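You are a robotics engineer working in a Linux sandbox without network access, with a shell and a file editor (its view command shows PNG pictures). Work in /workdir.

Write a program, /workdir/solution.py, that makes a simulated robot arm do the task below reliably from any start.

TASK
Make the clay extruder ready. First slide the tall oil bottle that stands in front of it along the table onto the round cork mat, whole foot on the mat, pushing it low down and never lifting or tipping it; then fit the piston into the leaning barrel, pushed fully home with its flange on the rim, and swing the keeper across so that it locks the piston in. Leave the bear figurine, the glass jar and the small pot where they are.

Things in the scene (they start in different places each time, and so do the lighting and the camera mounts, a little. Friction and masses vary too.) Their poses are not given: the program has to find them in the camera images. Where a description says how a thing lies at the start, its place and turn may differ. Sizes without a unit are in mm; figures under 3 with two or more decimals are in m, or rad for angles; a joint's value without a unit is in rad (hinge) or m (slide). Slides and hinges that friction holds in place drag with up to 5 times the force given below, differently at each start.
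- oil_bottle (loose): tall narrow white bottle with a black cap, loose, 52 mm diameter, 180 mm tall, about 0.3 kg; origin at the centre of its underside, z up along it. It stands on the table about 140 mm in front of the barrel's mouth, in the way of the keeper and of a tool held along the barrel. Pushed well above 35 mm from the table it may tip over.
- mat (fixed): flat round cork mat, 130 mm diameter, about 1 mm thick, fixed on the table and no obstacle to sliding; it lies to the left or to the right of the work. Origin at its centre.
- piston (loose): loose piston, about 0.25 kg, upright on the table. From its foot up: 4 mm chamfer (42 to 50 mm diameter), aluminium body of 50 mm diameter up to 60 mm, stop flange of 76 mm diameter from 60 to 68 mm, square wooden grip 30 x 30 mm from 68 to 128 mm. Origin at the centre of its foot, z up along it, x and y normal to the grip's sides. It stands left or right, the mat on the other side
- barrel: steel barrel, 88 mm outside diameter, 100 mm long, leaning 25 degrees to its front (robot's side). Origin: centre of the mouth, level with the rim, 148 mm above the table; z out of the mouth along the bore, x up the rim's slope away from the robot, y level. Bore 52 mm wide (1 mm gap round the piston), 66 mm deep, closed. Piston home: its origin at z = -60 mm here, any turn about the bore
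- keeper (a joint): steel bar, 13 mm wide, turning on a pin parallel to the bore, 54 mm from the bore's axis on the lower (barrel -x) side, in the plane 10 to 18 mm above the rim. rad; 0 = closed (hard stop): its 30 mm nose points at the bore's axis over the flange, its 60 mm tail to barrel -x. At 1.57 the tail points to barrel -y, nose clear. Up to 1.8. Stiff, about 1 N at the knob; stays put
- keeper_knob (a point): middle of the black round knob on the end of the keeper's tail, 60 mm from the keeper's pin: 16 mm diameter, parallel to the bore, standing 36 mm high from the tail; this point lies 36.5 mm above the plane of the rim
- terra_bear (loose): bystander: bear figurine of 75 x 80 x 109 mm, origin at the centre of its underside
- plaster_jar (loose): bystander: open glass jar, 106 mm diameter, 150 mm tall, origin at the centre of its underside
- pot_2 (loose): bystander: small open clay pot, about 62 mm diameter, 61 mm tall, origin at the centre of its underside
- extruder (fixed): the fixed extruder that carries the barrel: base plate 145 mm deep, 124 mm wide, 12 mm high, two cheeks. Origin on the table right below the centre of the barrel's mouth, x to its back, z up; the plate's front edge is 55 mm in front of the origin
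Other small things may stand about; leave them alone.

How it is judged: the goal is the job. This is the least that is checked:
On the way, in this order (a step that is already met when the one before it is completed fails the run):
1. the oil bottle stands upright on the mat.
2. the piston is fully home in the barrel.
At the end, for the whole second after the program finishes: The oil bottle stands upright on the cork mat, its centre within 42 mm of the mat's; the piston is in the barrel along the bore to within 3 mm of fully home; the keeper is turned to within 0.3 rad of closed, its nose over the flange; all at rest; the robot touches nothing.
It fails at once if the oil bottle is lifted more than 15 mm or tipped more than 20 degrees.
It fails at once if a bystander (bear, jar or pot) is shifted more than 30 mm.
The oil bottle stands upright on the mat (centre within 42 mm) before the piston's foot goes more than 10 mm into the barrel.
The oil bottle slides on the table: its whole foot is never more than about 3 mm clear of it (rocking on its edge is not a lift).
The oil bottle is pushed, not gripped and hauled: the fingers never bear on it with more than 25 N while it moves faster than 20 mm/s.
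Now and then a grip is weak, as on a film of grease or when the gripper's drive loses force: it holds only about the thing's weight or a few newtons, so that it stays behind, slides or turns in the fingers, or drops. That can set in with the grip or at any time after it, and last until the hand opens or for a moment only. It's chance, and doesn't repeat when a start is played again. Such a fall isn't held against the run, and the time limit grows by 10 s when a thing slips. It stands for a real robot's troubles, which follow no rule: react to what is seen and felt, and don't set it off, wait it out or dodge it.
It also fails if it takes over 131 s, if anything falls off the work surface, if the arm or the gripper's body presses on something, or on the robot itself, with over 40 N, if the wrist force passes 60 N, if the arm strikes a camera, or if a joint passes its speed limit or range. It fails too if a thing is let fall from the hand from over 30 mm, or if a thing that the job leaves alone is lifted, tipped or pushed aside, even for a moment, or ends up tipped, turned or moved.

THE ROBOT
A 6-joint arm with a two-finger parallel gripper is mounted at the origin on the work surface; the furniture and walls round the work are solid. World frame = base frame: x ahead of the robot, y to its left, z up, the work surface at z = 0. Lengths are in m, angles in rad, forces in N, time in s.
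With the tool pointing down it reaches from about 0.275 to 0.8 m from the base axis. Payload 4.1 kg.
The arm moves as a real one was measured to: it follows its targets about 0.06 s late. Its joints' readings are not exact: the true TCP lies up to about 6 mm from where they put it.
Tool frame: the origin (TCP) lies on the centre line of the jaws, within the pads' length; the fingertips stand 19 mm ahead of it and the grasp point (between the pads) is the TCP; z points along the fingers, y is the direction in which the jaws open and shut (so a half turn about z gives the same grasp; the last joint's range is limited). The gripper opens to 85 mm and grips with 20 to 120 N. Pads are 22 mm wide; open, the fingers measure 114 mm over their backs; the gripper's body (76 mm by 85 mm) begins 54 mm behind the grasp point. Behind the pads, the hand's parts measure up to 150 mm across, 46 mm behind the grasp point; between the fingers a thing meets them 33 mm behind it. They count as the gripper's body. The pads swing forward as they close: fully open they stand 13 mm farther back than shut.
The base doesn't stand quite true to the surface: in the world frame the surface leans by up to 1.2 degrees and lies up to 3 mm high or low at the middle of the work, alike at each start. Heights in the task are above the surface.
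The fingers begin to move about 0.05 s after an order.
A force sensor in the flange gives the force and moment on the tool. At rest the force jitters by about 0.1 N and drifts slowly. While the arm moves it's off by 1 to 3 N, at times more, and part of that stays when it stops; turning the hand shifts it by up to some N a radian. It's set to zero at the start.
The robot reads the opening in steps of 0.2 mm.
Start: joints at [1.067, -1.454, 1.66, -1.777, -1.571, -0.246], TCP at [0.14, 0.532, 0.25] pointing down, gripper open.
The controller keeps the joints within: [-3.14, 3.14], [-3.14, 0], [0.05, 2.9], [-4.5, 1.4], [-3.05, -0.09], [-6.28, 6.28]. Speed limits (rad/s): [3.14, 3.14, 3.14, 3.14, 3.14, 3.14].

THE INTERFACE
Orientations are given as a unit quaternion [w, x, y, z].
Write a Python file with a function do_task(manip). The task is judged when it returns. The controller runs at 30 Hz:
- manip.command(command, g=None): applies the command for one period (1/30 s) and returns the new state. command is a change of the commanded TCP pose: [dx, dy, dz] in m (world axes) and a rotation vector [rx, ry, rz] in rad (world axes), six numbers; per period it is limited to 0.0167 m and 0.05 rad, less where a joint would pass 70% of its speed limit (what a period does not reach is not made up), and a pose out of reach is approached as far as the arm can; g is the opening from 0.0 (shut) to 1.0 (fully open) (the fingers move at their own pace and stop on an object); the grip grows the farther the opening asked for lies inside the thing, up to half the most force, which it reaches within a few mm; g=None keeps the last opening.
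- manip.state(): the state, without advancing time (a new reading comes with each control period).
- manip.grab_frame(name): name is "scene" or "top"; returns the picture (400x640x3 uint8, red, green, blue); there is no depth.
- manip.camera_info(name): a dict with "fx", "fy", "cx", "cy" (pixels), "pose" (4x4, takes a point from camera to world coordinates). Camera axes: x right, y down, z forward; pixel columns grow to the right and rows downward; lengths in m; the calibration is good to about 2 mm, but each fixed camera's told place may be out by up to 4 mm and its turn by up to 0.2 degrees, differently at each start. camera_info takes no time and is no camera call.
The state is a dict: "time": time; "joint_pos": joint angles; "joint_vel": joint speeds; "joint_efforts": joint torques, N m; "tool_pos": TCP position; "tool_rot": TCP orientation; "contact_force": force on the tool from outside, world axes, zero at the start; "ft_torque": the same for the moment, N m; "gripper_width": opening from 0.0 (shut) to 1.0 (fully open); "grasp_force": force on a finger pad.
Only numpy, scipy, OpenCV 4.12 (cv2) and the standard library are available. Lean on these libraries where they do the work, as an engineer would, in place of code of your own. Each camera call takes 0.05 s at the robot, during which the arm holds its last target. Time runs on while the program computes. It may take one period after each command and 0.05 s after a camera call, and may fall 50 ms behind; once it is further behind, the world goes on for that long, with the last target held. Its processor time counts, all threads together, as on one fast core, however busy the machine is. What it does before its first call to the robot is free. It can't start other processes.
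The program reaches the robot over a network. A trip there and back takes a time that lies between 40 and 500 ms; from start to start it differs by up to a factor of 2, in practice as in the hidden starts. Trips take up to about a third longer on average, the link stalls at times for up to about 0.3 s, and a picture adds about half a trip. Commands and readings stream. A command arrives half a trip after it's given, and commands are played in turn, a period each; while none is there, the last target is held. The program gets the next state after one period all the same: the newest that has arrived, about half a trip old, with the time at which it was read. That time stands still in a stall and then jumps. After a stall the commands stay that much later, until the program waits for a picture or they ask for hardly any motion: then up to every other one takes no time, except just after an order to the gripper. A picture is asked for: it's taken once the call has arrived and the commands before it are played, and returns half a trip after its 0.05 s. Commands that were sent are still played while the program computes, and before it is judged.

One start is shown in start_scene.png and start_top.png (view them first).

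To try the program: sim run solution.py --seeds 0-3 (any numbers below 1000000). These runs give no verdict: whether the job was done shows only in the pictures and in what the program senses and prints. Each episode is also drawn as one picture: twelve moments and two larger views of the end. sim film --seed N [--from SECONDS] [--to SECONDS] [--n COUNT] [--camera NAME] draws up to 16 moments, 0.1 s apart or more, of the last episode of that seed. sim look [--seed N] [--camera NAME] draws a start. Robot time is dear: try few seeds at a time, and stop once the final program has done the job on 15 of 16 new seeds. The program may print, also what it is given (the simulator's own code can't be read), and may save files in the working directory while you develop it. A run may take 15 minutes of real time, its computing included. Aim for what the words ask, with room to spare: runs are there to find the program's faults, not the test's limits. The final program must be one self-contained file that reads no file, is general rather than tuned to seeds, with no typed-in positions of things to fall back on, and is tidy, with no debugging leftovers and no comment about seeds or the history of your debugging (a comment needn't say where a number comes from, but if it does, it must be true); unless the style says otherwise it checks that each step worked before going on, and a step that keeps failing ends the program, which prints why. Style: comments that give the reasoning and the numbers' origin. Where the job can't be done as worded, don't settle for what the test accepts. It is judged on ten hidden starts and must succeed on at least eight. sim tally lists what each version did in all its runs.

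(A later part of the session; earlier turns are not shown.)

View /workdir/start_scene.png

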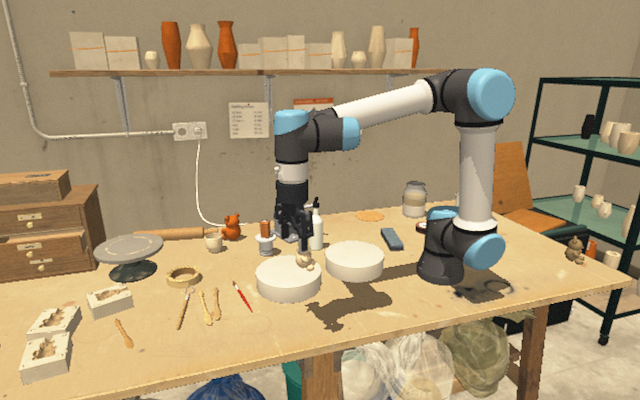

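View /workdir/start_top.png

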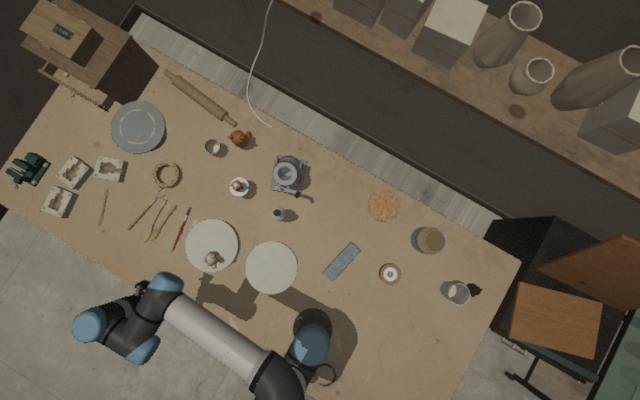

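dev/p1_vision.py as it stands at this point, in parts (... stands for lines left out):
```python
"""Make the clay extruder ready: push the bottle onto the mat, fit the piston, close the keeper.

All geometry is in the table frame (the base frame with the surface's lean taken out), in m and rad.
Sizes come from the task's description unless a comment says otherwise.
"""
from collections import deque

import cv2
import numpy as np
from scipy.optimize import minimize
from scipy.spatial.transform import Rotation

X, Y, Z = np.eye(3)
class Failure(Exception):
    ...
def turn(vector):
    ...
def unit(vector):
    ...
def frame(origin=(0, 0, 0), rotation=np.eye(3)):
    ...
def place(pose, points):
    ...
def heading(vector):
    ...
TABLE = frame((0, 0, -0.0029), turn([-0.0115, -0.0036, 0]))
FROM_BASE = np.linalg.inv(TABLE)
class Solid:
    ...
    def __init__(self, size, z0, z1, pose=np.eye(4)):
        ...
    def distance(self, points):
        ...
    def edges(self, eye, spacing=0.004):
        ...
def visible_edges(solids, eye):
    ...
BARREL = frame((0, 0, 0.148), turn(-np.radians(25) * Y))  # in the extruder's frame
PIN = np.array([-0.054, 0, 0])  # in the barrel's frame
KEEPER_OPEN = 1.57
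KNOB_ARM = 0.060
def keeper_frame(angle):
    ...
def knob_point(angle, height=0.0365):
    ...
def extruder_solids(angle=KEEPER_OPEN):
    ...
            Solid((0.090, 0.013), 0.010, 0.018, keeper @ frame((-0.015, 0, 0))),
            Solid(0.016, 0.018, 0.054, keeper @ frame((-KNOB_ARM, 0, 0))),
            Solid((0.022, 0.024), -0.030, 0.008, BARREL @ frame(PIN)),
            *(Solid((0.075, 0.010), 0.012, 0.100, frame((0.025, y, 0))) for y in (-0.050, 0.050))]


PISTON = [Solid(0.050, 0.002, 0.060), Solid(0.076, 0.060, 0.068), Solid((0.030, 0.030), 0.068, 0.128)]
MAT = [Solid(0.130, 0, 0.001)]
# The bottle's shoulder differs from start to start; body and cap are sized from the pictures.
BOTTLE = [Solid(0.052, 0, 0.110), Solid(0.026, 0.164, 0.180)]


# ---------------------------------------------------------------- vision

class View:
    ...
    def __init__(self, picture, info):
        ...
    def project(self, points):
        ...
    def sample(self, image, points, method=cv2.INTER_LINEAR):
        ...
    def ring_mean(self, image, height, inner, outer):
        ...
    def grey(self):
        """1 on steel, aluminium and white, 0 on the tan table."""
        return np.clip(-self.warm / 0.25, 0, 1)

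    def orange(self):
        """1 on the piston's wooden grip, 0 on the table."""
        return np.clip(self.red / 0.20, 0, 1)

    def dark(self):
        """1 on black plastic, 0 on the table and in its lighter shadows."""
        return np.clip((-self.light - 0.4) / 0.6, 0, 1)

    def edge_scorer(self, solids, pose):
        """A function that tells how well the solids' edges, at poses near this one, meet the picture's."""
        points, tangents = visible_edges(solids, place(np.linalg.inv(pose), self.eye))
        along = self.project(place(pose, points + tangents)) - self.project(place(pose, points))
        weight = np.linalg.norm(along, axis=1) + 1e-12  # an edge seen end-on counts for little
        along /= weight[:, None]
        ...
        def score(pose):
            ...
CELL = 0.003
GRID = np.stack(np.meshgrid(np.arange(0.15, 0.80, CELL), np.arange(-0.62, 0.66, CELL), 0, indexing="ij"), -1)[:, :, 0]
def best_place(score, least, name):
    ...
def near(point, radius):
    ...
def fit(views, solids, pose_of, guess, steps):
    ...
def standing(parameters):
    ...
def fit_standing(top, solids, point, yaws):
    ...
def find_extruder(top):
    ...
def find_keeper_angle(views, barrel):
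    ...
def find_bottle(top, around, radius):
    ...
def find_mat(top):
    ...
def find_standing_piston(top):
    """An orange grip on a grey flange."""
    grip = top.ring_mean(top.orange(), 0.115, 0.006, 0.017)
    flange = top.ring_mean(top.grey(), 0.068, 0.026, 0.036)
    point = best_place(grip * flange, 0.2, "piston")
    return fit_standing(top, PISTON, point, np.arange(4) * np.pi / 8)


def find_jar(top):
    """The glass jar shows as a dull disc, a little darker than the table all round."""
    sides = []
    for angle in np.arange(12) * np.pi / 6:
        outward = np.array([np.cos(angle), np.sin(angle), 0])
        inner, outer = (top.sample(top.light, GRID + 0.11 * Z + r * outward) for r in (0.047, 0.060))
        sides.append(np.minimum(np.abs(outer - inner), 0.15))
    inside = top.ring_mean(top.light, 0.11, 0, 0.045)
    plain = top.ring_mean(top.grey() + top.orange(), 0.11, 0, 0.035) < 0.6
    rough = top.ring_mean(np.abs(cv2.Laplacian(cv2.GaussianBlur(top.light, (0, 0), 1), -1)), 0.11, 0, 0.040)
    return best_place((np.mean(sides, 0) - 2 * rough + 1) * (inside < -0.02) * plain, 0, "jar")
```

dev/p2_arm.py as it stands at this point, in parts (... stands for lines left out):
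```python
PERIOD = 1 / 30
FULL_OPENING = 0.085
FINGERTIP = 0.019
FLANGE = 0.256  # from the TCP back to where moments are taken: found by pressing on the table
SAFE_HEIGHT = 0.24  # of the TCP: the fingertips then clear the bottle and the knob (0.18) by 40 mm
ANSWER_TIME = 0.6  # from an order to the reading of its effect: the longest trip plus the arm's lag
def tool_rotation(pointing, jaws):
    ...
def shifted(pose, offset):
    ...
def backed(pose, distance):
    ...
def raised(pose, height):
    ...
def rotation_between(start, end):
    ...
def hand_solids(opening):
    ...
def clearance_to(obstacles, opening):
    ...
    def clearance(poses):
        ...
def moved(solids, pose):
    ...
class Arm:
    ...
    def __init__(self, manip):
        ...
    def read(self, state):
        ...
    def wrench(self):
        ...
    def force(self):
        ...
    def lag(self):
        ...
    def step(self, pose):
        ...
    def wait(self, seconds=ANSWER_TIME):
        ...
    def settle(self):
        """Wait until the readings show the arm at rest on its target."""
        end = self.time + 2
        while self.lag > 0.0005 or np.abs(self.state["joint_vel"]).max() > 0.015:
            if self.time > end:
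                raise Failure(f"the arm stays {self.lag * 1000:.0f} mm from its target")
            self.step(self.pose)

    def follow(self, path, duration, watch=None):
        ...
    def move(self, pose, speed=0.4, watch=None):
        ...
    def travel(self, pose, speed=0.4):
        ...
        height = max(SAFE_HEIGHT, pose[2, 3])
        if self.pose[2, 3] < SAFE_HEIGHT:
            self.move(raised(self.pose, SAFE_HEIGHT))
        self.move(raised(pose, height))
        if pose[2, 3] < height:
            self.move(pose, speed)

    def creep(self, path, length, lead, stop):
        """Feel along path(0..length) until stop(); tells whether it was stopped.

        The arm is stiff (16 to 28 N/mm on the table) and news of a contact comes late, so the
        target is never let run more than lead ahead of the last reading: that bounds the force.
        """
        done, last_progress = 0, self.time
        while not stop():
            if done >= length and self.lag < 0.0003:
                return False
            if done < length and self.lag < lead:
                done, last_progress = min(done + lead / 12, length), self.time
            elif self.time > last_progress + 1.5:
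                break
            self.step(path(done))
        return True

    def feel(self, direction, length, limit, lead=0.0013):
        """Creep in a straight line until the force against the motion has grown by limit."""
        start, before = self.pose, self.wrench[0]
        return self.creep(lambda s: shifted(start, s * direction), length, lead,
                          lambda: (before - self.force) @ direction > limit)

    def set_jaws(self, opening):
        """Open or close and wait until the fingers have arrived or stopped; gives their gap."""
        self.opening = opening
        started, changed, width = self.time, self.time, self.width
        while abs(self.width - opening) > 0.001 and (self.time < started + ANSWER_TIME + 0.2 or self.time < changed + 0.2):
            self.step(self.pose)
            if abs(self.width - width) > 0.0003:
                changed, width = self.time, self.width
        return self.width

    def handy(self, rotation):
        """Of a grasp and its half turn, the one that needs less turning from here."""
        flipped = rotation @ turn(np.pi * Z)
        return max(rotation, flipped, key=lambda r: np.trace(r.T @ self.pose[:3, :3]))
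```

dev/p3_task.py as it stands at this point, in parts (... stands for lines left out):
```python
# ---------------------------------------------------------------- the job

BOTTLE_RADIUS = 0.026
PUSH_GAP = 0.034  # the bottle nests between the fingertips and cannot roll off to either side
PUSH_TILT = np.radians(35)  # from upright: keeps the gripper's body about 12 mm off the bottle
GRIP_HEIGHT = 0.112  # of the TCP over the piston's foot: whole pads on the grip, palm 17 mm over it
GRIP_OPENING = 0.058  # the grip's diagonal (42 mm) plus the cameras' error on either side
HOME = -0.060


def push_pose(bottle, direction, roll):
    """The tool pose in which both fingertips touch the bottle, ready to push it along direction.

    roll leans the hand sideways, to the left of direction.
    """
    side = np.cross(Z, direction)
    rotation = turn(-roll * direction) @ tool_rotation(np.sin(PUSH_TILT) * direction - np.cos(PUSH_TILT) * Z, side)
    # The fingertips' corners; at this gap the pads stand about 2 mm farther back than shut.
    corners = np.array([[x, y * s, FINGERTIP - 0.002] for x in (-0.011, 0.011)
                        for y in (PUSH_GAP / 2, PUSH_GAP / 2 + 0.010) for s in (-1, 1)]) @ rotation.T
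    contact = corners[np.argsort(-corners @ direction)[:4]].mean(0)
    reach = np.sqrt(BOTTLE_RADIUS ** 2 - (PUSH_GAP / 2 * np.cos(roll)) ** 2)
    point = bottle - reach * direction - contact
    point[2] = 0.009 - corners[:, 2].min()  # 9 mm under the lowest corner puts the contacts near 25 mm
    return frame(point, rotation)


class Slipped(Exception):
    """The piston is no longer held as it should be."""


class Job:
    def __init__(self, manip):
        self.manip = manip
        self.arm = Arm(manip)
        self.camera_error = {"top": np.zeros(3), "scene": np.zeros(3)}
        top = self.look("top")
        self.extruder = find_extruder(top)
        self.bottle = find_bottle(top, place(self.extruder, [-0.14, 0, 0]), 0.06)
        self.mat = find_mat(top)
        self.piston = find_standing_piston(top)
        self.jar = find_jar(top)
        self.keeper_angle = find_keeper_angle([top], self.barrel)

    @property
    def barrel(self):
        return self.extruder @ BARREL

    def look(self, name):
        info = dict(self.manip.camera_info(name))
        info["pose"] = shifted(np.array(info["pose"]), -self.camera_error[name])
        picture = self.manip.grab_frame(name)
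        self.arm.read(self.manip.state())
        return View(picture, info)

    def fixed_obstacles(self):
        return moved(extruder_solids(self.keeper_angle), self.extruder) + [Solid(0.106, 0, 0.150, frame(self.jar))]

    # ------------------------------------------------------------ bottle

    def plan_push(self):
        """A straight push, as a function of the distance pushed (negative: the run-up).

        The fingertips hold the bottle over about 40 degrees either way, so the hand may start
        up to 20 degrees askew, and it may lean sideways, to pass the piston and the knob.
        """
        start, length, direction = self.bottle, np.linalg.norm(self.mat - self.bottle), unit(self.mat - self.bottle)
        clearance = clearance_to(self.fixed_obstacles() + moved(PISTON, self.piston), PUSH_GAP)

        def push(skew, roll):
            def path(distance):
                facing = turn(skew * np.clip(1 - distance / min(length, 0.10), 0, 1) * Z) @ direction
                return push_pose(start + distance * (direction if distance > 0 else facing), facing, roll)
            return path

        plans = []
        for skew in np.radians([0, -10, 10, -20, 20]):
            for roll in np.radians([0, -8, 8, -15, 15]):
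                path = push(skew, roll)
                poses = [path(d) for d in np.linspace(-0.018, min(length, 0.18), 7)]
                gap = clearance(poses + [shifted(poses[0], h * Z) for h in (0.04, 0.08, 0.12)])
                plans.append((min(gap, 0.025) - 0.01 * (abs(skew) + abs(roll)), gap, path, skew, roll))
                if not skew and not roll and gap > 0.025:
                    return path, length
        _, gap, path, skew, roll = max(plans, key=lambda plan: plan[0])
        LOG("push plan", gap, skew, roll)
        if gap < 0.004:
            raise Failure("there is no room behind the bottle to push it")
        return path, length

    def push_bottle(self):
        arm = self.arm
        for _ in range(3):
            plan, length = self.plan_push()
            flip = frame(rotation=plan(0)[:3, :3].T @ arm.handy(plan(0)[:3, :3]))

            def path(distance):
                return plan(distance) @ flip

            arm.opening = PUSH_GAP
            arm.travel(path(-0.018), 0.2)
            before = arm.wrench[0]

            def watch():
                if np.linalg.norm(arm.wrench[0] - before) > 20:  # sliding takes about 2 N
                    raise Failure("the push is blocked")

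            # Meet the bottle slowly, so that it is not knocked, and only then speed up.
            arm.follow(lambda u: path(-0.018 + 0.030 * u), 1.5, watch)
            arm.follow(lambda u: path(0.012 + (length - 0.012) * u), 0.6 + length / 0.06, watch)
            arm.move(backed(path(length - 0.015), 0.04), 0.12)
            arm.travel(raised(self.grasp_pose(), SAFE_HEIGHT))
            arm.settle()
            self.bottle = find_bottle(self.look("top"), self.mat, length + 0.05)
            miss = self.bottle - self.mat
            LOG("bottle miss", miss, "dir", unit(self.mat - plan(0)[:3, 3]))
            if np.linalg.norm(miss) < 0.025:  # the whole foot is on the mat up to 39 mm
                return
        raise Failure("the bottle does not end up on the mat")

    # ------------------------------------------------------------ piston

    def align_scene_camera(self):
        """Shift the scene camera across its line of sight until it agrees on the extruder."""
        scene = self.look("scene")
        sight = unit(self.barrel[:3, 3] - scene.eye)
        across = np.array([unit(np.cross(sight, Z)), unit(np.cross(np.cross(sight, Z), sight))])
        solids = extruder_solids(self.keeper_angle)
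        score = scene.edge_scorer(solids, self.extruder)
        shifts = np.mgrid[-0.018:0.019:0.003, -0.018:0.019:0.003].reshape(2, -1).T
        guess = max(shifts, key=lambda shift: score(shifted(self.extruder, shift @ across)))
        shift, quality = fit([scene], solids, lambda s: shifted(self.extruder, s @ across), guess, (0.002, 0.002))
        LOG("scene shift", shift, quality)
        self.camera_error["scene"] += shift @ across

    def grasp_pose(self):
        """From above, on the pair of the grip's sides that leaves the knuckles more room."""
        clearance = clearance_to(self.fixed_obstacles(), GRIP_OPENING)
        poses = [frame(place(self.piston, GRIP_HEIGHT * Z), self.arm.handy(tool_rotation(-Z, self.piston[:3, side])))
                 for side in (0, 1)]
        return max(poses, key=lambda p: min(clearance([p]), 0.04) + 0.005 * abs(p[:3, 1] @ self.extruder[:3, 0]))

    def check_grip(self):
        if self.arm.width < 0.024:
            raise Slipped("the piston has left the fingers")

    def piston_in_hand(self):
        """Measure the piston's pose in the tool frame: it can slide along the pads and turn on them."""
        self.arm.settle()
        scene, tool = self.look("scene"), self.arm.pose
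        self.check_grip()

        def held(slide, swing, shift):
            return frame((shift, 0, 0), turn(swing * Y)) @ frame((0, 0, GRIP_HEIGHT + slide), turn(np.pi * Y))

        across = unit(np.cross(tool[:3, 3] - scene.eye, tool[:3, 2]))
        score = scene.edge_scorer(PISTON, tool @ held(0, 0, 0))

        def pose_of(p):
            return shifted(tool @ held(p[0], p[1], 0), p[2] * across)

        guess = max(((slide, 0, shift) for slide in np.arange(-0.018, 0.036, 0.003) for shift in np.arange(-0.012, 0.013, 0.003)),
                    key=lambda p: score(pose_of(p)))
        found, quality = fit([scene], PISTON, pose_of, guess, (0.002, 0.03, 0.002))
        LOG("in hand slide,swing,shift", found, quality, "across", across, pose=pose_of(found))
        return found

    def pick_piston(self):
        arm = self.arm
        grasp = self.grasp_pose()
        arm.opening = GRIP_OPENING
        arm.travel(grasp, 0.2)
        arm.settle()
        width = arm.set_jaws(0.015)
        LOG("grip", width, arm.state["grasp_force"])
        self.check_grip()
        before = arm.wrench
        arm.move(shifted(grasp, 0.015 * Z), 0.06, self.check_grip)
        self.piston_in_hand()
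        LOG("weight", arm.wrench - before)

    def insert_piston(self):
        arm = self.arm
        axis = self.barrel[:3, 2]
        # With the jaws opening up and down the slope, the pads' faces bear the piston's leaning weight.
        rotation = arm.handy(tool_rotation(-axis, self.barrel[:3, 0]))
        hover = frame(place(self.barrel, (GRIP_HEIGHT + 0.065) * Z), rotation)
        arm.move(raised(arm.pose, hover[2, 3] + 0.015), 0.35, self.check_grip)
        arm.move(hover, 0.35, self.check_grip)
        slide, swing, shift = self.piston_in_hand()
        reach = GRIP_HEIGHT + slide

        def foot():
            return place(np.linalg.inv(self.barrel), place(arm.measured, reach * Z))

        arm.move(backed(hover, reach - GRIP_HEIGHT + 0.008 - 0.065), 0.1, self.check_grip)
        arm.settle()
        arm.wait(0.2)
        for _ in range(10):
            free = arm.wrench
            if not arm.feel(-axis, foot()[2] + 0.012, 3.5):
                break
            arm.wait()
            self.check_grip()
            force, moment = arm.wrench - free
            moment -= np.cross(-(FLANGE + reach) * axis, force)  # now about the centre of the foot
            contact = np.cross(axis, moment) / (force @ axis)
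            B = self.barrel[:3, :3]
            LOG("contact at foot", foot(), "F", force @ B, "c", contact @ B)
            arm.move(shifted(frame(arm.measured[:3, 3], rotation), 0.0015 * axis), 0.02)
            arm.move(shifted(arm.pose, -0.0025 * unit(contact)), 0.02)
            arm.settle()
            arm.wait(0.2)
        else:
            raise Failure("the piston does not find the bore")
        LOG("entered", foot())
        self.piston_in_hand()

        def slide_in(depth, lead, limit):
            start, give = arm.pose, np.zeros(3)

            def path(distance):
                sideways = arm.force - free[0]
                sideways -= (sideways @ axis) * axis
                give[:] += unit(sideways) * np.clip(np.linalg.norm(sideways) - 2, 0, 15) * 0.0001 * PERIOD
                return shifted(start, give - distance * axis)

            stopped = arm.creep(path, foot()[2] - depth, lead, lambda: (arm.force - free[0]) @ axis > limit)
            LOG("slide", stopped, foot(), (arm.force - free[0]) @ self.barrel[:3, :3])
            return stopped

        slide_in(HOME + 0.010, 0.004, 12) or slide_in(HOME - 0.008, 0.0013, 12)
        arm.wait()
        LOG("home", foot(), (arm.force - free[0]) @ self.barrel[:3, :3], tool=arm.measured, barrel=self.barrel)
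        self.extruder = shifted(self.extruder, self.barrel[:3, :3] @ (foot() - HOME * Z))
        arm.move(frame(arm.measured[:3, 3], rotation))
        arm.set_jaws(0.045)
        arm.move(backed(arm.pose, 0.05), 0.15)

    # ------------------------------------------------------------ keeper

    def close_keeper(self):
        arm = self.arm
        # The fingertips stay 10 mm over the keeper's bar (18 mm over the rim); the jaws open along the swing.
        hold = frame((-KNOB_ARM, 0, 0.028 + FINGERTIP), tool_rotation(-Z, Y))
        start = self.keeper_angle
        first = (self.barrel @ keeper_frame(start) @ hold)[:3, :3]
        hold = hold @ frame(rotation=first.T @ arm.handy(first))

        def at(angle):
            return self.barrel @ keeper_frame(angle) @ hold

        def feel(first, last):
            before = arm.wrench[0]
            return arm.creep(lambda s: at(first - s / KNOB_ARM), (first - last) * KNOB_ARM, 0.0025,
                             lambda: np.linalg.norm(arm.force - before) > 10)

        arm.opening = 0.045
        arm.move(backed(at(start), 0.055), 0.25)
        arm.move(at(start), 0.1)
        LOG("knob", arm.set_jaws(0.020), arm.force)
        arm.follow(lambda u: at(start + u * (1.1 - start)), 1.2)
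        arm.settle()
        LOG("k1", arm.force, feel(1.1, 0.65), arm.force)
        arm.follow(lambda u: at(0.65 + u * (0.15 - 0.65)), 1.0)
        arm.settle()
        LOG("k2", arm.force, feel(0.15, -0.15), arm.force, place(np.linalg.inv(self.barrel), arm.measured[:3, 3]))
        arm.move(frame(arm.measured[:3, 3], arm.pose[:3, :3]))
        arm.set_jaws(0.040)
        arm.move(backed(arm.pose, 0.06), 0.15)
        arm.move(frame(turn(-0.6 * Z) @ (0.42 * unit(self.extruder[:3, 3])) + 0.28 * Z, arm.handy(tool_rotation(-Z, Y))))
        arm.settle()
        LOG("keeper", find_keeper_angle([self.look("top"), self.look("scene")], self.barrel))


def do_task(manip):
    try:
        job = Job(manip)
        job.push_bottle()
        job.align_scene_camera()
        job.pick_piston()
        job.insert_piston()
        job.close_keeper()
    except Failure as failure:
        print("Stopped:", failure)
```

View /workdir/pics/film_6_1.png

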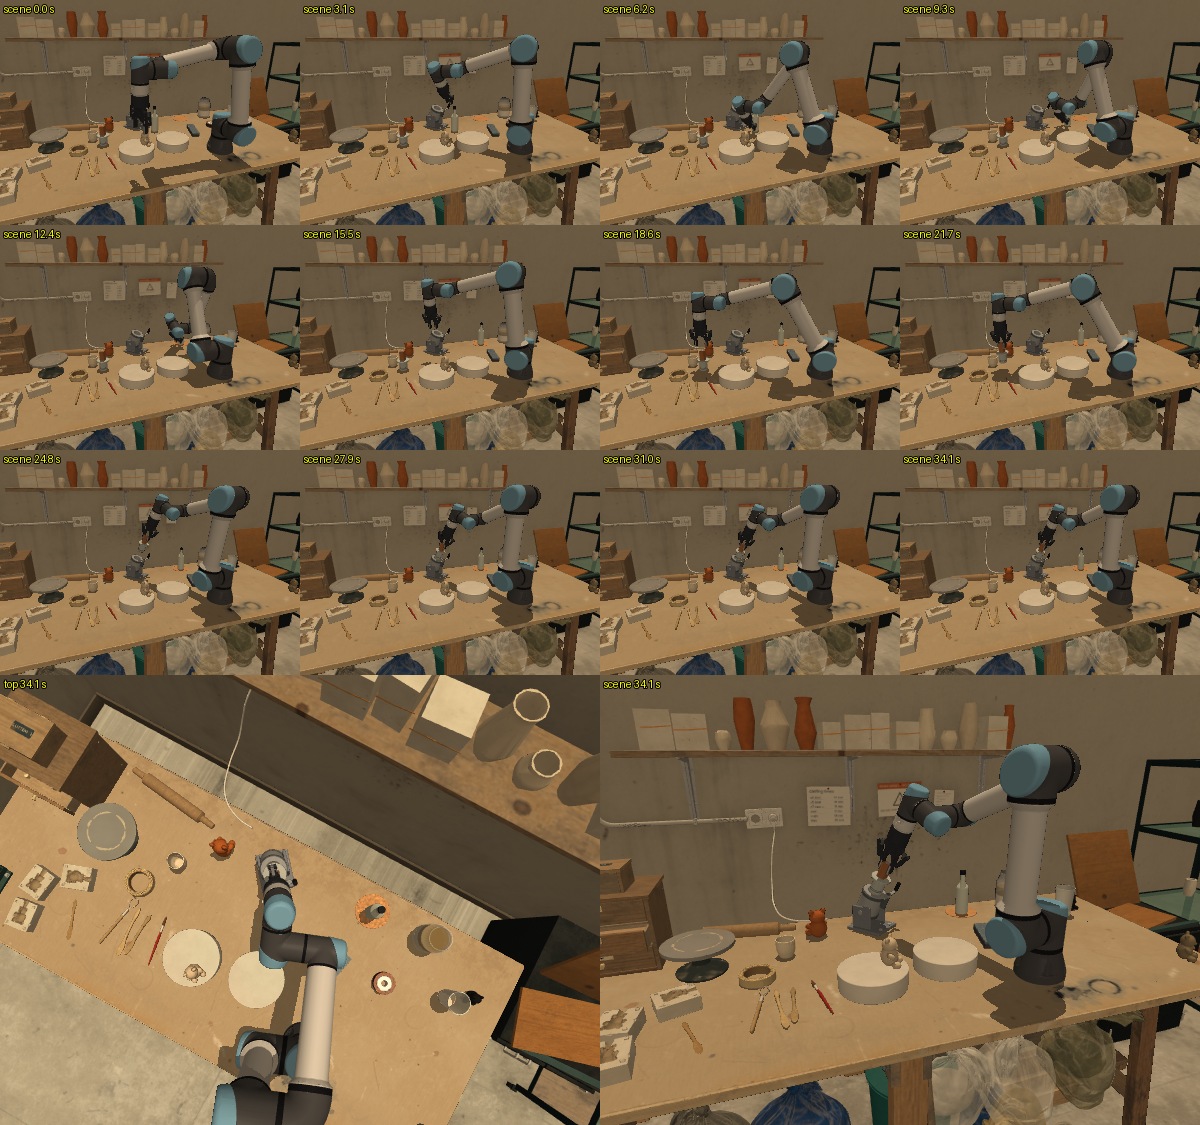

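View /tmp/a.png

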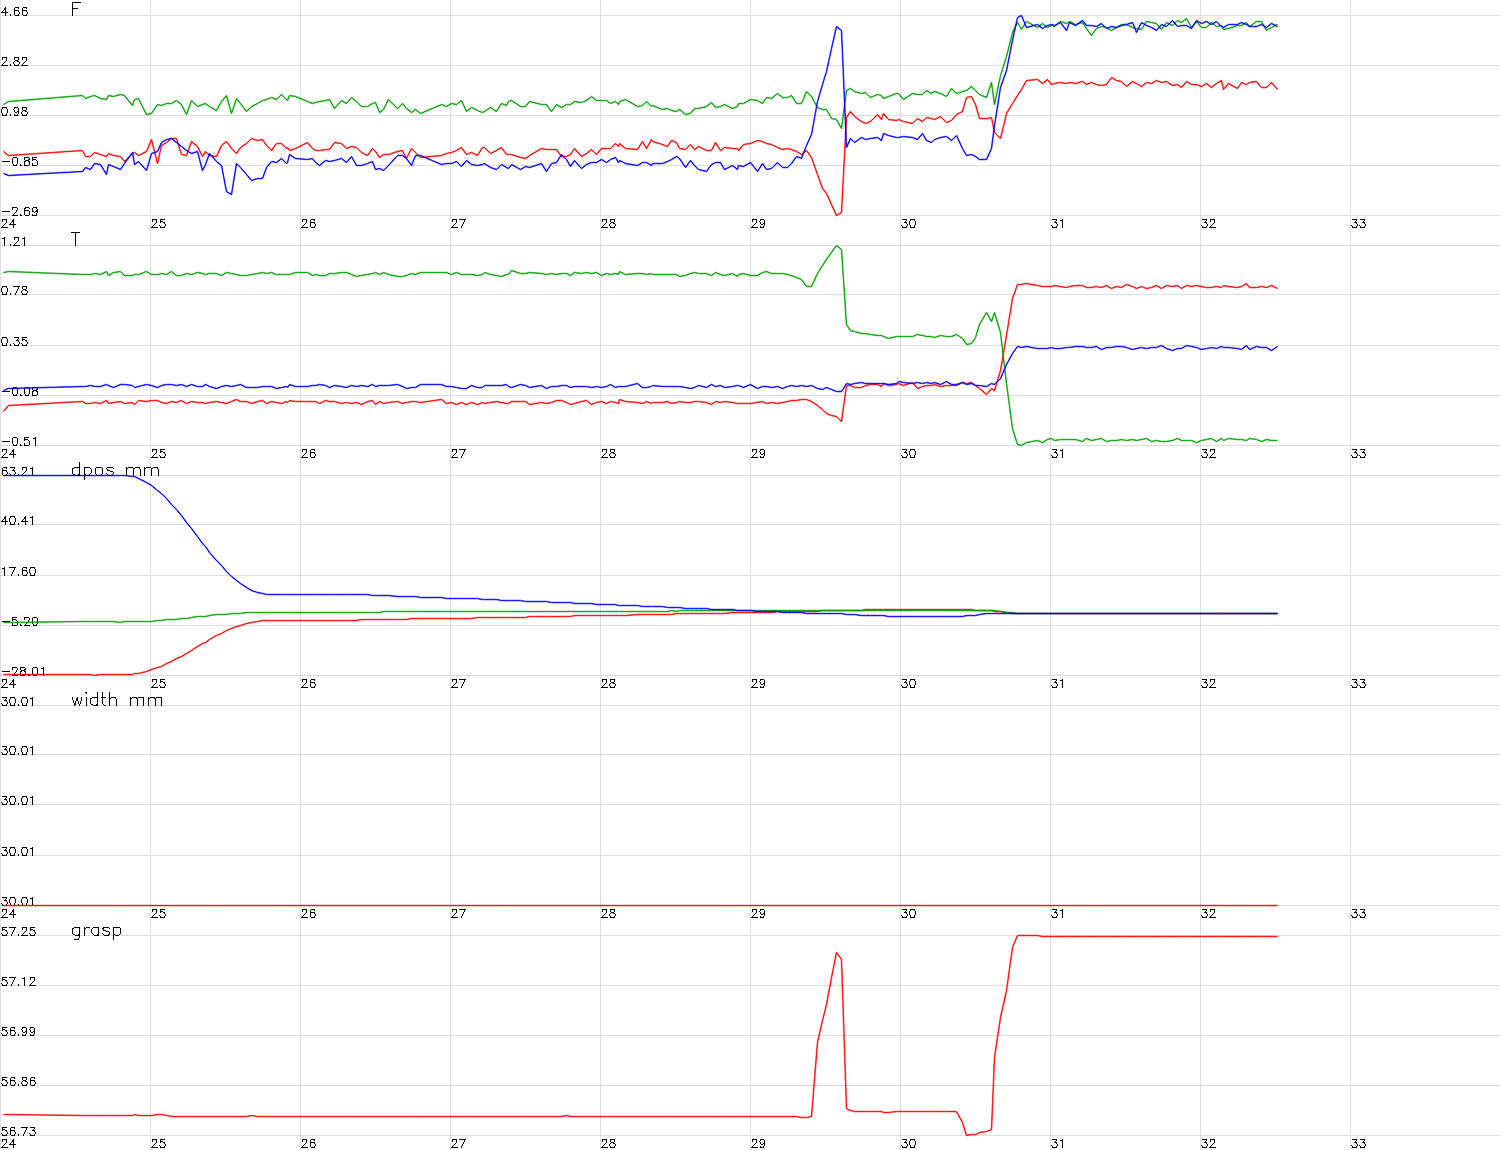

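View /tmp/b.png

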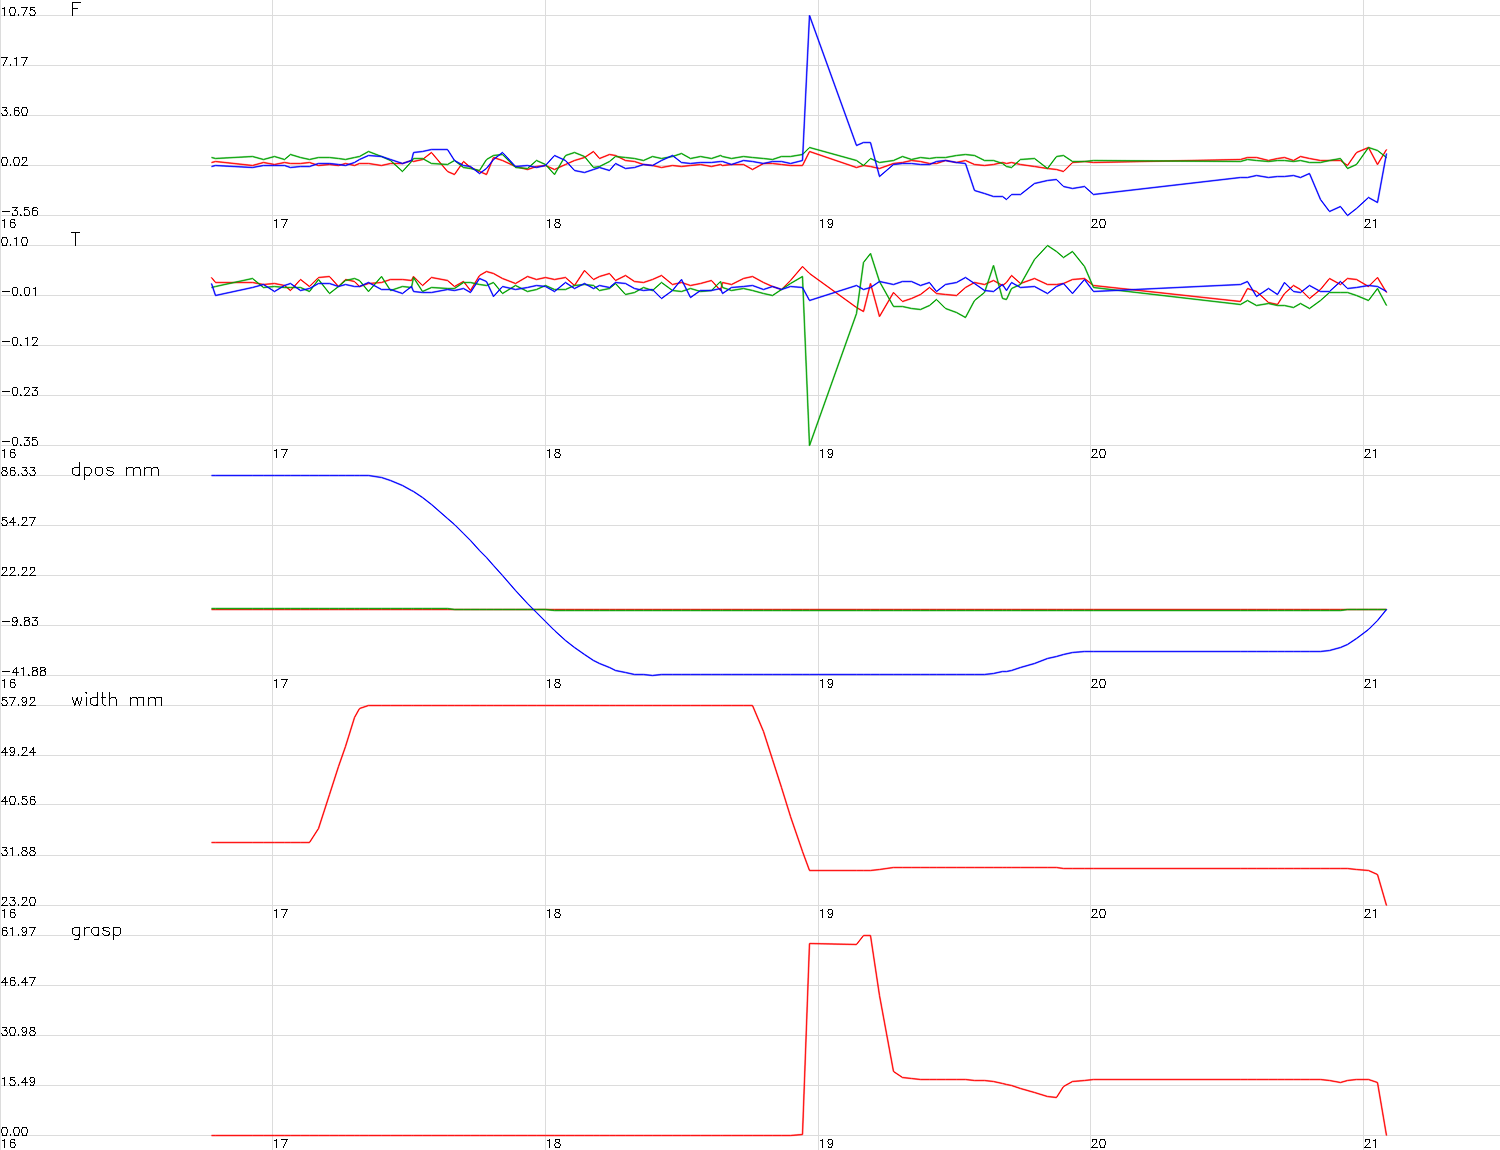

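```bash
cd /workdir; python3 - <<'E'
s=open('dev/p1_vision.py').read()
s=s.replace('''

def find_jar(top):''','''

def lying(parameters):
    """Pose of a fallen piston, from the middle of its grip (x, y), its heading and its roll."""
    x, y, yaw, roll = parameters
    rotation = turn(yaw * Z) @ turn((np.pi / 2 - LYING_SLOPE) * Y) @ turn(roll * Z)
    return frame((x, y, 0.046), rotation) @ frame(-0.098 * Z)


def find_lying_piston(top):
    """An orange grip with the grey flange and body in line with it."""
    grip = top.ring_mean(top.orange(), 0.050, 0, 0.011).astype(np.float32)
    metal = top.ring_mean(top.grey(), 0.040, 0, 0.007).astype(np.float32)

    def at(image, offset):
        return cv2.warpAffine(image, np.float32([[1, 0, -offset[1] / CELL], [0, 1, -offset[0] / CELL]]), image.shape[::-1])

    def match(yaw):
        along, across = turn(yaw * Z).T[:2]
        body = [at(metal, a * along + b * across) for a in (-0.050, -0.080) for b in (-0.014, 0.014)]
        beside = [at(grip, 0.010 * along + b * across) for b in (-0.032, 0.032)]
        return (np.minimum(at(grip, -0.010 * along), at(grip, 0.016 * along)) - np.max(beside, 0)) * np.min(body, 0)

    yaw = max(np.arange(36) * np.pi / 18, key=lambda yaw: match(yaw).max())
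    point = best_place(match(yaw), 0.15, "fallen piston")
    fits = [fit([top], PISTON, lying, (*point[:2], yaw, roll), (0.003, 0.003, 0.06, 0.2)) for roll in (0, np.pi / 4)]
    return lying(max(fits, key=lambda found: found[1])[0])


def find_piston_in_barrel(scene, barrel):
    """How far the piston's foot is out along the bore, or None if its grip does not show there."""
    def grip_shows(depth):
        heights = depth + np.array([0.085, 0.100, 0.115])
        return scene.sample(scene.orange(), place(barrel, heights[:, None] * Z)).min()

    def pose_of(parameters):
        return barrel @ frame(parameters[0] * Z, turn(parameters[1] * Z))

    above_rim = PISTON[1:]
    score = scene.edge_scorer(above_rim, pose_of((HOME, 0)))
    depths = [depth for depth in np.arange(HOME - 0.004, -0.010, 0.002) if grip_shows(depth) > 0.5]
    if not depths:
        return None
    guess = max(((depth, yaw) for depth in depths for yaw in (0, np.pi / 4)), key=lambda p: score(pose_of(p)))
    found, quality = fit([scene], above_rim, pose_of, guess, (0.002, 0.2))
    LOG("in barrel", found, quality)
    return found[0] if quality > 0.4 else None


def find_jar(top):''')
s=s.replace('''MAT = [Solid''','''HOME = -0.060  # the piston's foot along the bore
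LYING_SLOPE = np.arctan(0.013 / 0.056)  # a fallen piston rests on the edges of its foot and its flange
MAT = [Solid''')
s=s.replace('''
    def dark(self):
        """1 on black plastic, 0 on the table and in its lighter shadows."""
        return np.clip((-self.light - 0.4) / 0.6, 0, 1)
''','')
open('dev/p1_vision.py','w').write(s)

s=open('dev/p2_arm.py').read()
s=s.replace('''        """Wait until the readings show the arm at rest on its target."""
        end = self.time + 2
        while self.lag > 0.0005 or np.abs(self.state["joint_vel"]).max() > 0.015:
            if self.time > end:
                raise Failure(f"the arm stays {self.lag * 1000:.0f} mm from its target")
            self.step(self.pose)
''','''        """Wait until the readings show the arm at rest on its target (a contact may hold it a little off)."""
        end = self.time + 1
        while self.time < end and (self.lag > 0.0005 or np.abs(self.state["joint_vel"]).max() > 0.015):
            self.step(self.pose)
        if self.lag > 0.008:
            raise Failure(f"the arm stays {self.lag * 1000:.0f} mm from its target")
''')
a=s.index('    def creep(');b=s.index('    def set_jaws')
s=s[:a]+'''    def creep(self, path, length, lead, stop):
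        """Feel along path(0..length) until stop(); tells whether something stopped it.

        The arm is stiff (16 to 28 N/mm on the table) and news of a contact comes late, so the
        target is never let run more than lead ahead of the last reading: that bounds the force.
        """
        done, last_progress = 0, self.time
        while not stop():
            onward = unit(path(done + 0.001)[:3, 3] - path(done)[:3, 3])
            ahead = (self.pose[:3, 3] - self.measured[:3, 3]) @ onward
            if done >= length and ahead < 0.0004:
                return False
            if done < length and ahead < lead:
                done, last_progress = min(done + lead / 12, length), self.time
            elif self.time > last_progress + 1.5:
                break
            self.step(path(done))
        return True

    def feel(self, direction, length, limit, lead=0.0013, free=None, watch=None):
        """Creep in a straight line until the force against the motion has grown by limit.

        free is the force reading without contact; when it is given, the path yields to side forces.
        """
        start, give = self.pose, np.zeros(3)
        before = self.wrench[0] if free is None else free

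        def stop():
            if watch:
                watch()
            force = self.force - before
            sideways = force - (force @ direction) * direction
            size = np.linalg.norm(sideways)
            if free is not None and size > 1.5:  # less may be the sensor's drift
                # 0.15 mm/s per N: slow enough to stay stable with ANSWER_TIME of delay.
                give[:] += sideways / size * min(size - 1.5, 10) * 0.00015 * PERIOD
            return -force @ direction > limit

        return self.creep(lambda s: shifted(start, give + s * direction), length, lead, stop)

    def relax(self):
        """Take the load off a contact by putting the target where the arm is."""
        self.move(frame(self.measured[:3, 3], self.pose[:3, :3]))

'''+s[b:]
open('dev/p2_arm.py','w').write(s)

s=open('dev/p3_task.py').read()
a=s.index('    # ------------------------------------------------------------ piston');b=s.index('    # ------------------------------------------------------------ keeper')
s=s[:a]+'''    def calibrate(self, error):
        """Correct the cameras' unknown offsets, which with the arm's own error come to 10 mm.

        The arm knows where it left the bottle, so the top camera's error is where it sees it
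        instead. The scene camera is then shifted across its line of sight to agree on the extruder.
        """
        self.camera_error["top"] += error
        self.extruder, self.piston = shifted(self.extruder, -error), shifted(self.piston, -error)
        self.bottle, self.mat, self.jar = self.bottle - error, self.mat - error, self.jar - error

        scene = self.look("scene")
        sight = unit(self.barrel[:3, 3] - scene.eye)
        across = np.array([unit(np.cross(sight, Z)), unit(np.cross(np.cross(sight, Z), sight))])
        solids = extruder_solids(self.keeper_angle)
        score = scene.edge_scorer(solids, self.extruder)
        shifts = np.mgrid[-0.021:0.022:0.003, -0.021:0.022:0.003].reshape(2, -1).T
        guess = max(shifts, key=lambda shift: score(shifted(self.extruder, shift @ across)))
        shift, quality = fit([scene], solids, lambda s: shifted(self.extruder, s @ across), guess, (0.002, 0.002))
        LOG("scene shift", shift, quality)
        self.camera_error["scene"] += shift @ across

    # ------------------------------------------------------------ piston

    def grasp_pose(self):
        """From above, on the pair of the grip's sides that leaves the knuckles more room."""
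        clearance = clearance_to(self.fixed_obstacles(), GRIP_OPENING)
        poses = [frame(place(self.piston, GRIP_HEIGHT * Z), self.arm.handy(tool_rotation(-Z, self.piston[:3, side])))
                 for side in (0, 1)]
        return max(poses, key=lambda p: min(clearance([p]), 0.04) + 0.005 * abs(p[:3, 1] @ self.extruder[:3, 0]))

    def check_grip(self):
        if self.arm.width < 0.024:  # the grip is 30 mm thick
            raise Slipped("the piston has left the fingers")

    def grip_piston(self, grasp):
        """Close on the grip; if the fingers do not get their full force (about 57 N), take it anew."""
        arm = self.arm
        arm.opening = GRIP_OPENING
        arm.travel(backed(grasp, 0.05))
        arm.move(grasp, 0.15)
        for _ in range(3):
            arm.set_jaws(0.015)
            LOG("grip", arm.width, arm.state["grasp_force"])
            self.check_grip()
            if arm.state["grasp_force"] > FIRM_GRIP:
                return
            arm.set_jaws(0.045)
        raise Slipped("the grip stays weak")

    def piston_in_hand(self, expected=HELD):
        """Measure the piston's pose in the tool frame with the scene camera.

        Between the pads it can slide and swing. A shift across the line of sight takes up what
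        is left of the errors of camera and arm.
        """
        self.arm.settle()
        scene, tool = self.look("scene"), self.arm.measured
        self.check_grip()
        across = unit(np.cross(tool[:3, 3] - scene.eye, (tool @ expected)[:3, 2]))

        def pose_of(parameters):
            slide, swing, shift = parameters
            return shifted(tool @ frame(rotation=turn(swing * Y)) @ expected @ frame(-slide * Z), shift * across)

        score = scene.edge_scorer(PISTON, tool @ expected)
        trials = product(np.arange(-0.018, 0.034, 0.003), np.arange(-3, 4) * 0.06, np.arange(-2, 3) * 0.003)
        guess = max(trials, key=lambda p: score(pose_of(p)) - 0.1 * abs(p[1]))
        found, quality = fit([scene], PISTON, pose_of, guess, (0.002, 0.03, 0.002))
        LOG("in hand slide,swing,shift", found, quality, self.arm.state["grasp_force"], pose=pose_of(found))
        if abs(found[1]) < 0.05:  # within the measurement's noise
            found = fit([scene], PISTON, lambda p: pose_of((p[0], 0, p[1])), found[::2], (0.001, 0.001))[0]
            found = found[0], 0, found[1]
        return np.linalg.inv(tool) @ pose_of(found)

    def pick_piston(self):
        """Lift it a little and see that it has come along; if not, put it down again."""
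        arm = self.arm
        self.grip_piston(self.grasp_pose())
        arm.move(shifted(arm.pose, 0.018 * Z), 0.06, self.check_grip)
        slide = self.piston_in_hand()[2, 3] - GRIP_HEIGHT
        if slide > 0.007 or arm.state["grasp_force"] < FIRM_GRIP:
            arm.feel(-Z, np.clip(0.018 - slide, 0.002, 0.018), 3)
            raise Slipped("the piston slides in the fingers")

    def insert_piston(self):
        """Carry the piston to the barrel and push it in; tells whether it was felt to come home."""
        arm, axis = self.arm, self.barrel[:3, 2]
        # With the jaws opening up and down the slope, the pads' faces bear the piston's leaning weight.
        rotation = arm.handy(tool_rotation(-axis, self.barrel[:3, 0]))
        hover = frame(place(self.barrel, (GRIP_HEIGHT + 0.040) * Z), rotation)  # room for 30 mm of slip
        over = backed(hover, 0.045)  # the foot passes over the knob and the bottle
        arm.move(raised(arm.pose, over[2, 3]), 0.35, self.check_grip)
        arm.move(over, 0.35, self.check_grip)
        arm.move(hover, 0.2, self.check_grip)
        held = self.piston_in_hand()

        def foot():
            return place(np.linalg.inv(self.barrel) @ arm.measured, held[:3, 3])

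        aim = frame(place(self.barrel, 0.005 * Z), rotation @ HELD[:3, :3])
        arm.move(aim @ np.linalg.inv(held), 0.1, self.check_grip)
        arm.settle()
        arm.wait(0.15)
        free = arm.wrench

        def push_to(depth, lead):
            stopped = arm.feel(-axis, max(foot()[2] - depth, 0), 10, lead, free[0], self.check_grip)
            LOG("push to", depth, stopped, foot(), (arm.force - free[0]) @ self.barrel[:3, :3])
            return stopped

        # The chamfer catches up to 5 mm of error. Beyond that the foot lands on the rim, and the
        # moment tells on which side: hop away from it.
        for _ in range(8):
            if not push_to(-0.012, 0.0013):
                break
            arm.wait()
            force, moment = arm.wrench - free
            if force @ axis > 5:
                moment -= np.cross(arm.measured[:3, :3] @ (held[:3, 3] + FLANGE * Z), force)  # about the foot's centre
                side = unit(np.cross(axis, moment))
                LOG("hop", force @ self.barrel[:3, :3], np.cross(axis, moment) / (force @ axis) @ self.barrel[:3, :3])
                arm.move(shifted(arm.pose, 0.003 * axis), 0.02)
                arm.move(shifted(arm.pose, -0.003 * side), 0.02)
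                arm.settle()
        else:
            raise Failure("the piston does not find the bore")

        # A weak grip would have let the hand slide down a piston that stands on the rim: look
        # before going faster. Within the bore a jam builds up gradually, so the lead may be longer.
        slid = self.piston_in_hand(held)[2, 3] - held[2, 3]
        if abs(slid) > 0.004:
            held = shifted(held, slid * Z)
        for _ in range(4):
            if not push_to(HOME + 0.009, 0.004 if foot()[2] < -0.008 else 0.0013):
                break
            arm.wait()
            arm.move(shifted(arm.measured, 0.002 * axis), 0.02)  # take up the bore's own direction
            arm.settle()
        if foot()[2] > HOME + 0.025:
            raise Failure("the piston jams in the bore")
        felt = push_to(HOME - 0.007, 0.0013) and foot()[2] < HOME + 0.006
        arm.wait()
        LOG("home", felt, foot(), (arm.force - free[0]) @ self.barrel[:3, :3], place(np.linalg.inv(self.barrel),arm.measured[:3,3]))
        if felt:
            self.barrel_error = self.barrel[:3, :3] @ (foot() - HOME * Z)
        arm.relax()
        return felt

    def let_go(self):
        self.arm.set_jaws(0.050)
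        self.arm.move(backed(self.arm.pose, 0.06), 0.15)

    def stand_aside(self):
        """Go back towards the side where the arm started, out of both cameras' way."""
        arm = self.arm
        arm.move(raised(arm.pose, max(arm.pose[2, 3], 0.30)))
        start, goal = arm.pose, frame(self.aside, arm.handy(tool_rotation(-Z, self.aside)))
        swing = heading(goal[:3, 3]) - heading(start[:3, 3])
        back = frame(rotation=turn(-swing * Z)) @ goal
        offset, rotation = back[:3, 3] - start[:3, 3], rotation_between(start, back)
        arm.follow(lambda u: frame(rotation=turn(u * swing * Z)) @ frame(start[:3, 3] + u * offset, turn(u * rotation) @ start[:3, :3]),
                   max(1.2, 1.8 * abs(swing), 1.3 * np.linalg.norm(rotation)))
        arm.settle()

    def find_loose_piston(self):
        """After a slip: wait until it has stopped rolling and find it, standing or lying."""
        last = None
        for _ in range(8):
            top, poses = self.look("top"), []
            for find in (find_standing_piston, find_lying_piston):
                try:
                    poses.append(find(top))
                except Failure:
                    pass
            if poses:
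                pose = max(poses, key=lambda p: top.edge_scorer(PISTON, p)(p))
                LOG("loose", [(p[:3, 3], p[:3, 2], top.edge_scorer(PISTON, p)(p)) for p in poses], pose=pose)
                if pose[2, 2] > 0.9 or (last is not None and np.linalg.norm(place(pose - last, 0.1 * Z)) < 0.003):
                    return pose
                last = pose
        raise Failure("cannot find the piston at rest after it slipped")

    def stand_piston_up(self):
        """Take a fallen piston by its grip, turn it upright and put it down on a place known to be free."""
        arm = self.arm
        clearance = clearance_to(self.fixed_obstacles() + moved(BOTTLE, frame(self.bottle)), GRIP_OPENING)

        def room(pose):
            """Clearance, and for the arm's sake the wrist 0.3 to 0.65 m from the base."""
            reach = np.linalg.norm(backed(pose, 0.35)[:2, 3])
            return min(clearance([pose, backed(pose, 0.05)]), 0.03, (reach - 0.24) / 2, (0.71 - reach) / 2)

        # The more the hand leans over the grip's end now, the less it has to when setting it down.
        level = unit(self.piston[:3, 2] * [1, 1, 0])
        grasps = [frame(place(self.piston, 0.106 * Z), arm.handy(tool_rotation(-Z - np.tan(lean) * level, np.cross(Z, level))))
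                  for lean in np.radians([40, 30, 20, 10, 0])]
        grasp = max(grasps, key=lambda p: room(p) + 0.02 * p[2, 2])
        if clearance([grasp]) < 0.002:
            raise Failure("the piston has fallen where the hand cannot take it")
        self.grip_piston(grasp)

        upright = turn((np.pi / 2 - LYING_SLOPE) * np.cross(level, Z)) @ grasp[:3, :3]
        options = [frame(spot + 0.106 * Z, turn(angle * Z) @ upright)
                   for spot in self.free_places for angle in np.arange(-6, 6) * np.pi / 6]
        goal = max(options, key=lambda p: room(p) - 0.003 * np.linalg.norm(rotation_between(grasp, p))
                   - 0.02 * np.linalg.norm(p[:3, 3] - grasp[:3, 3]))
        LOG("stand up", grasp[:3, 2], room(grasp), goal[:3, 3], goal[:3, 2], room(goal))
        arm.move(raised(grasp, 0.30), 0.3, self.check_grip)
        arm.move(raised(goal, 0.30), 0.3, self.check_grip)
        arm.move(shifted(goal, 0.015 * Z), 0.25, self.check_grip)
        arm.settle()
        arm.wait(0.2)
        LOG("set down", arm.feel(-Z, 0.030, 4, watch=self.check_grip), arm.measured[:3, 3])
        arm.relax()

    def press_home(self, depth):
        """Push the grip's top in with the shut fingers."""
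        arm, axis = self.arm, self.barrel[:3, 2]
        pose = frame(place(self.barrel, (depth + 0.128 + FINGERTIP + 0.008) * Z), arm.handy(tool_rotation(-axis, self.barrel[:3, 0])))
        arm.opening = 0
        arm.travel(backed(pose, 0.04))
        arm.move(pose, 0.1)
        arm.settle()
        arm.wait(0.2)
        stopped = arm.feel(-axis, depth - HOME + 0.016, 12)
        left = place(np.linalg.inv(self.barrel) @ arm.measured, (FINGERTIP + 0.128) * Z)[2] - HOME
        LOG("pressed", stopped, left)
        arm.move(backed(arm.pose, 0.04), 0.1)
        return stopped and left < 0.005

    def fit_piston(self):
        for _ in range(6):
            felt_home = False
            try:
                if self.piston[2, 2] < 0.9:
                    self.stand_piston_up()
                else:
                    self.pick_piston()
                    felt_home = self.insert_piston()
            except Slipped as slip:
                print(f"At {self.arm.time:.0f} s {slip}; looking for it.")
                self.arm.wait()
            self.let_go()
            depth = find_piston_in_barrel(self.look("scene"), self.barrel)
            if depth is None and not felt_home:
                self.stand_aside()
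                self.piston = self.find_loose_piston()
                continue
            if felt_home and (depth is None or depth < HOME + 0.004):
                return
            if self.press_home(depth):
                return
            raise Failure("the piston sticks in the barrel short of home")
        raise Failure("the piston keeps slipping")

'''+s[b:]
s=s.replace("HOME = -0.060\n","HELD = frame(GRIP_HEIGHT * Z, turn(np.pi * Y))  # the piston in the tool frame\nFIRM_GRIP = 40\n")
s=s.replace('''        self.keeper_angle = find_keeper_angle([top], self.barrel)
''','''        self.keeper_angle = find_keeper_angle([top], self.barrel)
        self.barrel_error = np.zeros(3)  # where the arm has felt the barrel, less where it is seen
        self.free_places = [self.piston[:3, 3], self.bottle]
        self.aside = raised(self.arm.pose, 0.40)[:3, 3]
''')
s=s.replace("info[\"pose\"] = shifted(np.array(info[\"pose\"]), -self.camera_error[name])","info[\"pose\"] = shifted(np.array(info[\"pose\"]), -self.camera_error[name])")
s=s.replace('''            LOG("bottle miss", miss, "dir", unit(self.mat - plan(0)[:3, 3]))
            if np.linalg.norm(miss) < 0.025:  # the whole foot is on the mat up to 39 mm
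                return
''','''            LOG("bottle miss", miss, "dir", unit(plan(length)[:3, 3] - plan(length - 0.01)[:3, 3]), "ext", self.extruder[:2, 3], heading(self.extruder[:3, 0]), "mat", self.mat, "piston", self.piston[:2, 3])
            if np.linalg.norm(miss) < 0.025:  # the whole foot is on the mat up to 39 mm
                return miss
''')
s=s.replace("point = bottle - reach * direction - contact","point = bottle - (reach - 0.0037) * direction - contact")
s=s.replace('''        job.push_bottle()
        job.align_scene_camera()
        job.pick_piston()
        job.insert_piston()
''','''        job.calibrate(job.push_bottle())
        job.fit_piston()
''')
s=s.replace("return self.barrel @ keeper_frame(angle) @ hold","return shifted(self.barrel @ keeper_frame(angle) @ hold, self.barrel_error)")
a=s.index("        arm.move(frame(turn(-0.6")
s=s[:a]+"        self.stand_aside()\n"+s[s.index('        LOG("keeper", find'):]
s=s.replace("arm.move(frame(arm.measured[:3, 3], arm.pose[:3, :3]))","arm.relax()")
open('dev/p3_task.py','w').write(s)
E
sed -i 's/^from collections import deque/from collections import deque\nfrom itertools import product/' dev/p1_vision.py
cat > dev/mk.sh <<'E'
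cd /workdir; cat dev/p1_vision.py dev/p2_arm.py dev/p3_task.py > dev/full.py; cat dev/full.py dev/harness.py > dev/run.py
E
sh dev/mk.sh; sim run dev/run.py --seeds 1-3
```

```text
seed 1: ran (18.67 s, 0.86 s of it while the program computed)
  peaks (forces smoothed over 0.04 s; joint_speed as a share of its limit): {'wrist_N': 2.58, 'joint_speed': 0.35}
  printed:
    data/r_4973180252.pkl
    1.0 push plan 0.0291 0.1745 0.0
    17.1 bottle miss [-0.0655 -0.3569  0.    ] dir [ 0.0008 -1.      0.    ] ext [0.6109 0.0918] 0.2035 mat [ 0.4696 -0.2647  0.    ] piston [0.5644 0.4401]
    17.2 push plan -0.0287 0.0 -0.2618
    Stopped: there is no room behind the bottle to push it
    q [-0.46 -1.58  1.14 -2.95 -2.19 -2.12] [ 1.07 -1.04  2.25 -1.61 -1.57 -0.25]
seed 2: ran (73.5 s, 1.08 s of it while the program computed)
  peaks (forces smoothed over 0.04 s; joint_speed as a share of its limit): {'wrist_N': 26.44, 'joint_speed': 0.5}
  printed:
    data/r_4973180783.pkl
    1.0 push plan 0.025 -0.1745 0.0
    16.3 bottle miss [ 0.0066 -0.0018  0.    ] dir [0.2818 0.9595 0.    ] ext [0.5754 0.0627] -0.1647 mat [0.5207 0.3775 0.    ] piston [ 0.4796 -0.1846]
    16.8 scene shift [-0.0022 -0.0072] 0.5055
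    19.2 grip 0.0294 40.8941
    20.6 in hand slide,swing,shift [0.001  0.0026 0.0023] 0.6211 40.0057
    24.2 in hand slide,swing,shift [-0.004   0.0169  0.0022] 0.5998 39.9398
    30.9 push to -0.012 False [-0.0003 -0.     -0.0116] [ 0.1139 -0.2858  0.1289]
    31.6 in hand slide,swing,shift [0.0004 0.0648 0.0013] 0.5831 39.9707
    36.0 push to -0.051 False [-0.0003  0.     -0.0505] [ 0.1871 -0.1255  0.0521]
    41.9 push to -0.067 False [-0.      0.0001 -0.067 ] [-1.2207 -0.0981  6.2455]
    42.5 home False [-0.      0.0001 -0.0672] [-1.0013  0.2471  6.1112] [0.001  0.0011 0.041 ]
    44.5 in barrel [-0.0569 -0.0918] 0.5451
    50.7 pressed True -0.0011
    53.3 knob 0.0203 [-6.5154  0.1394  0.9088]
    62.1 k1 [ 3.1083 -0.3505  2.2368] True [ 2.4176 -3.1896  1.489 ]
    66.7 k2 [-5.3711 -5.7118  3.1635] True [-11.7275 -14.426    2.9585] [-0.1138  0.0055  0.0469]
    72.0 keeper -0.02
    q [-0.63 -2.09  1.29 -2.88 -1.68 -2.24] [ 1.07 -1.09  2.53 -1.4  -0.97  1.33]
seed 3: ran (19.67 s, 0.8 s of it while the program computed)
  peaks (forces smoothed over 0.04 s; joint_speed as a share of its limit): {'wrist_N': 3.99, 'joint_speed': 0.36}
  printed:
    data/r_4973770222.pkl
    1.0 push plan 0.0306 0.0 -0.1396
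    18.0 bottle miss [-0.088  -0.3564  0.    ] dir [-0.0115 -0.9999  0.    ] ext [0.624  0.1535] 0.0501 mat [ 0.4715 -0.268   0.    ] piston [0.575  0.3025]
    18.2 push plan -0.0342 0.0 -0.2618
    Stopped: there is no room behind the bottle to push it
    q [-0.49 -1.62  1.39 -3.13 -2.21 -2.11] [ 1.07 -1.1   2.31 -1.6  -1.57 -0.25]
seed 1 drawn, picture: /workdir/pics/film_9_1.png
seed 2 drawn, picture: /workdir/pics/film_9_2.png
seed 3 drawn, picture: /workdir/pics/film_9_3.png
3 run
```

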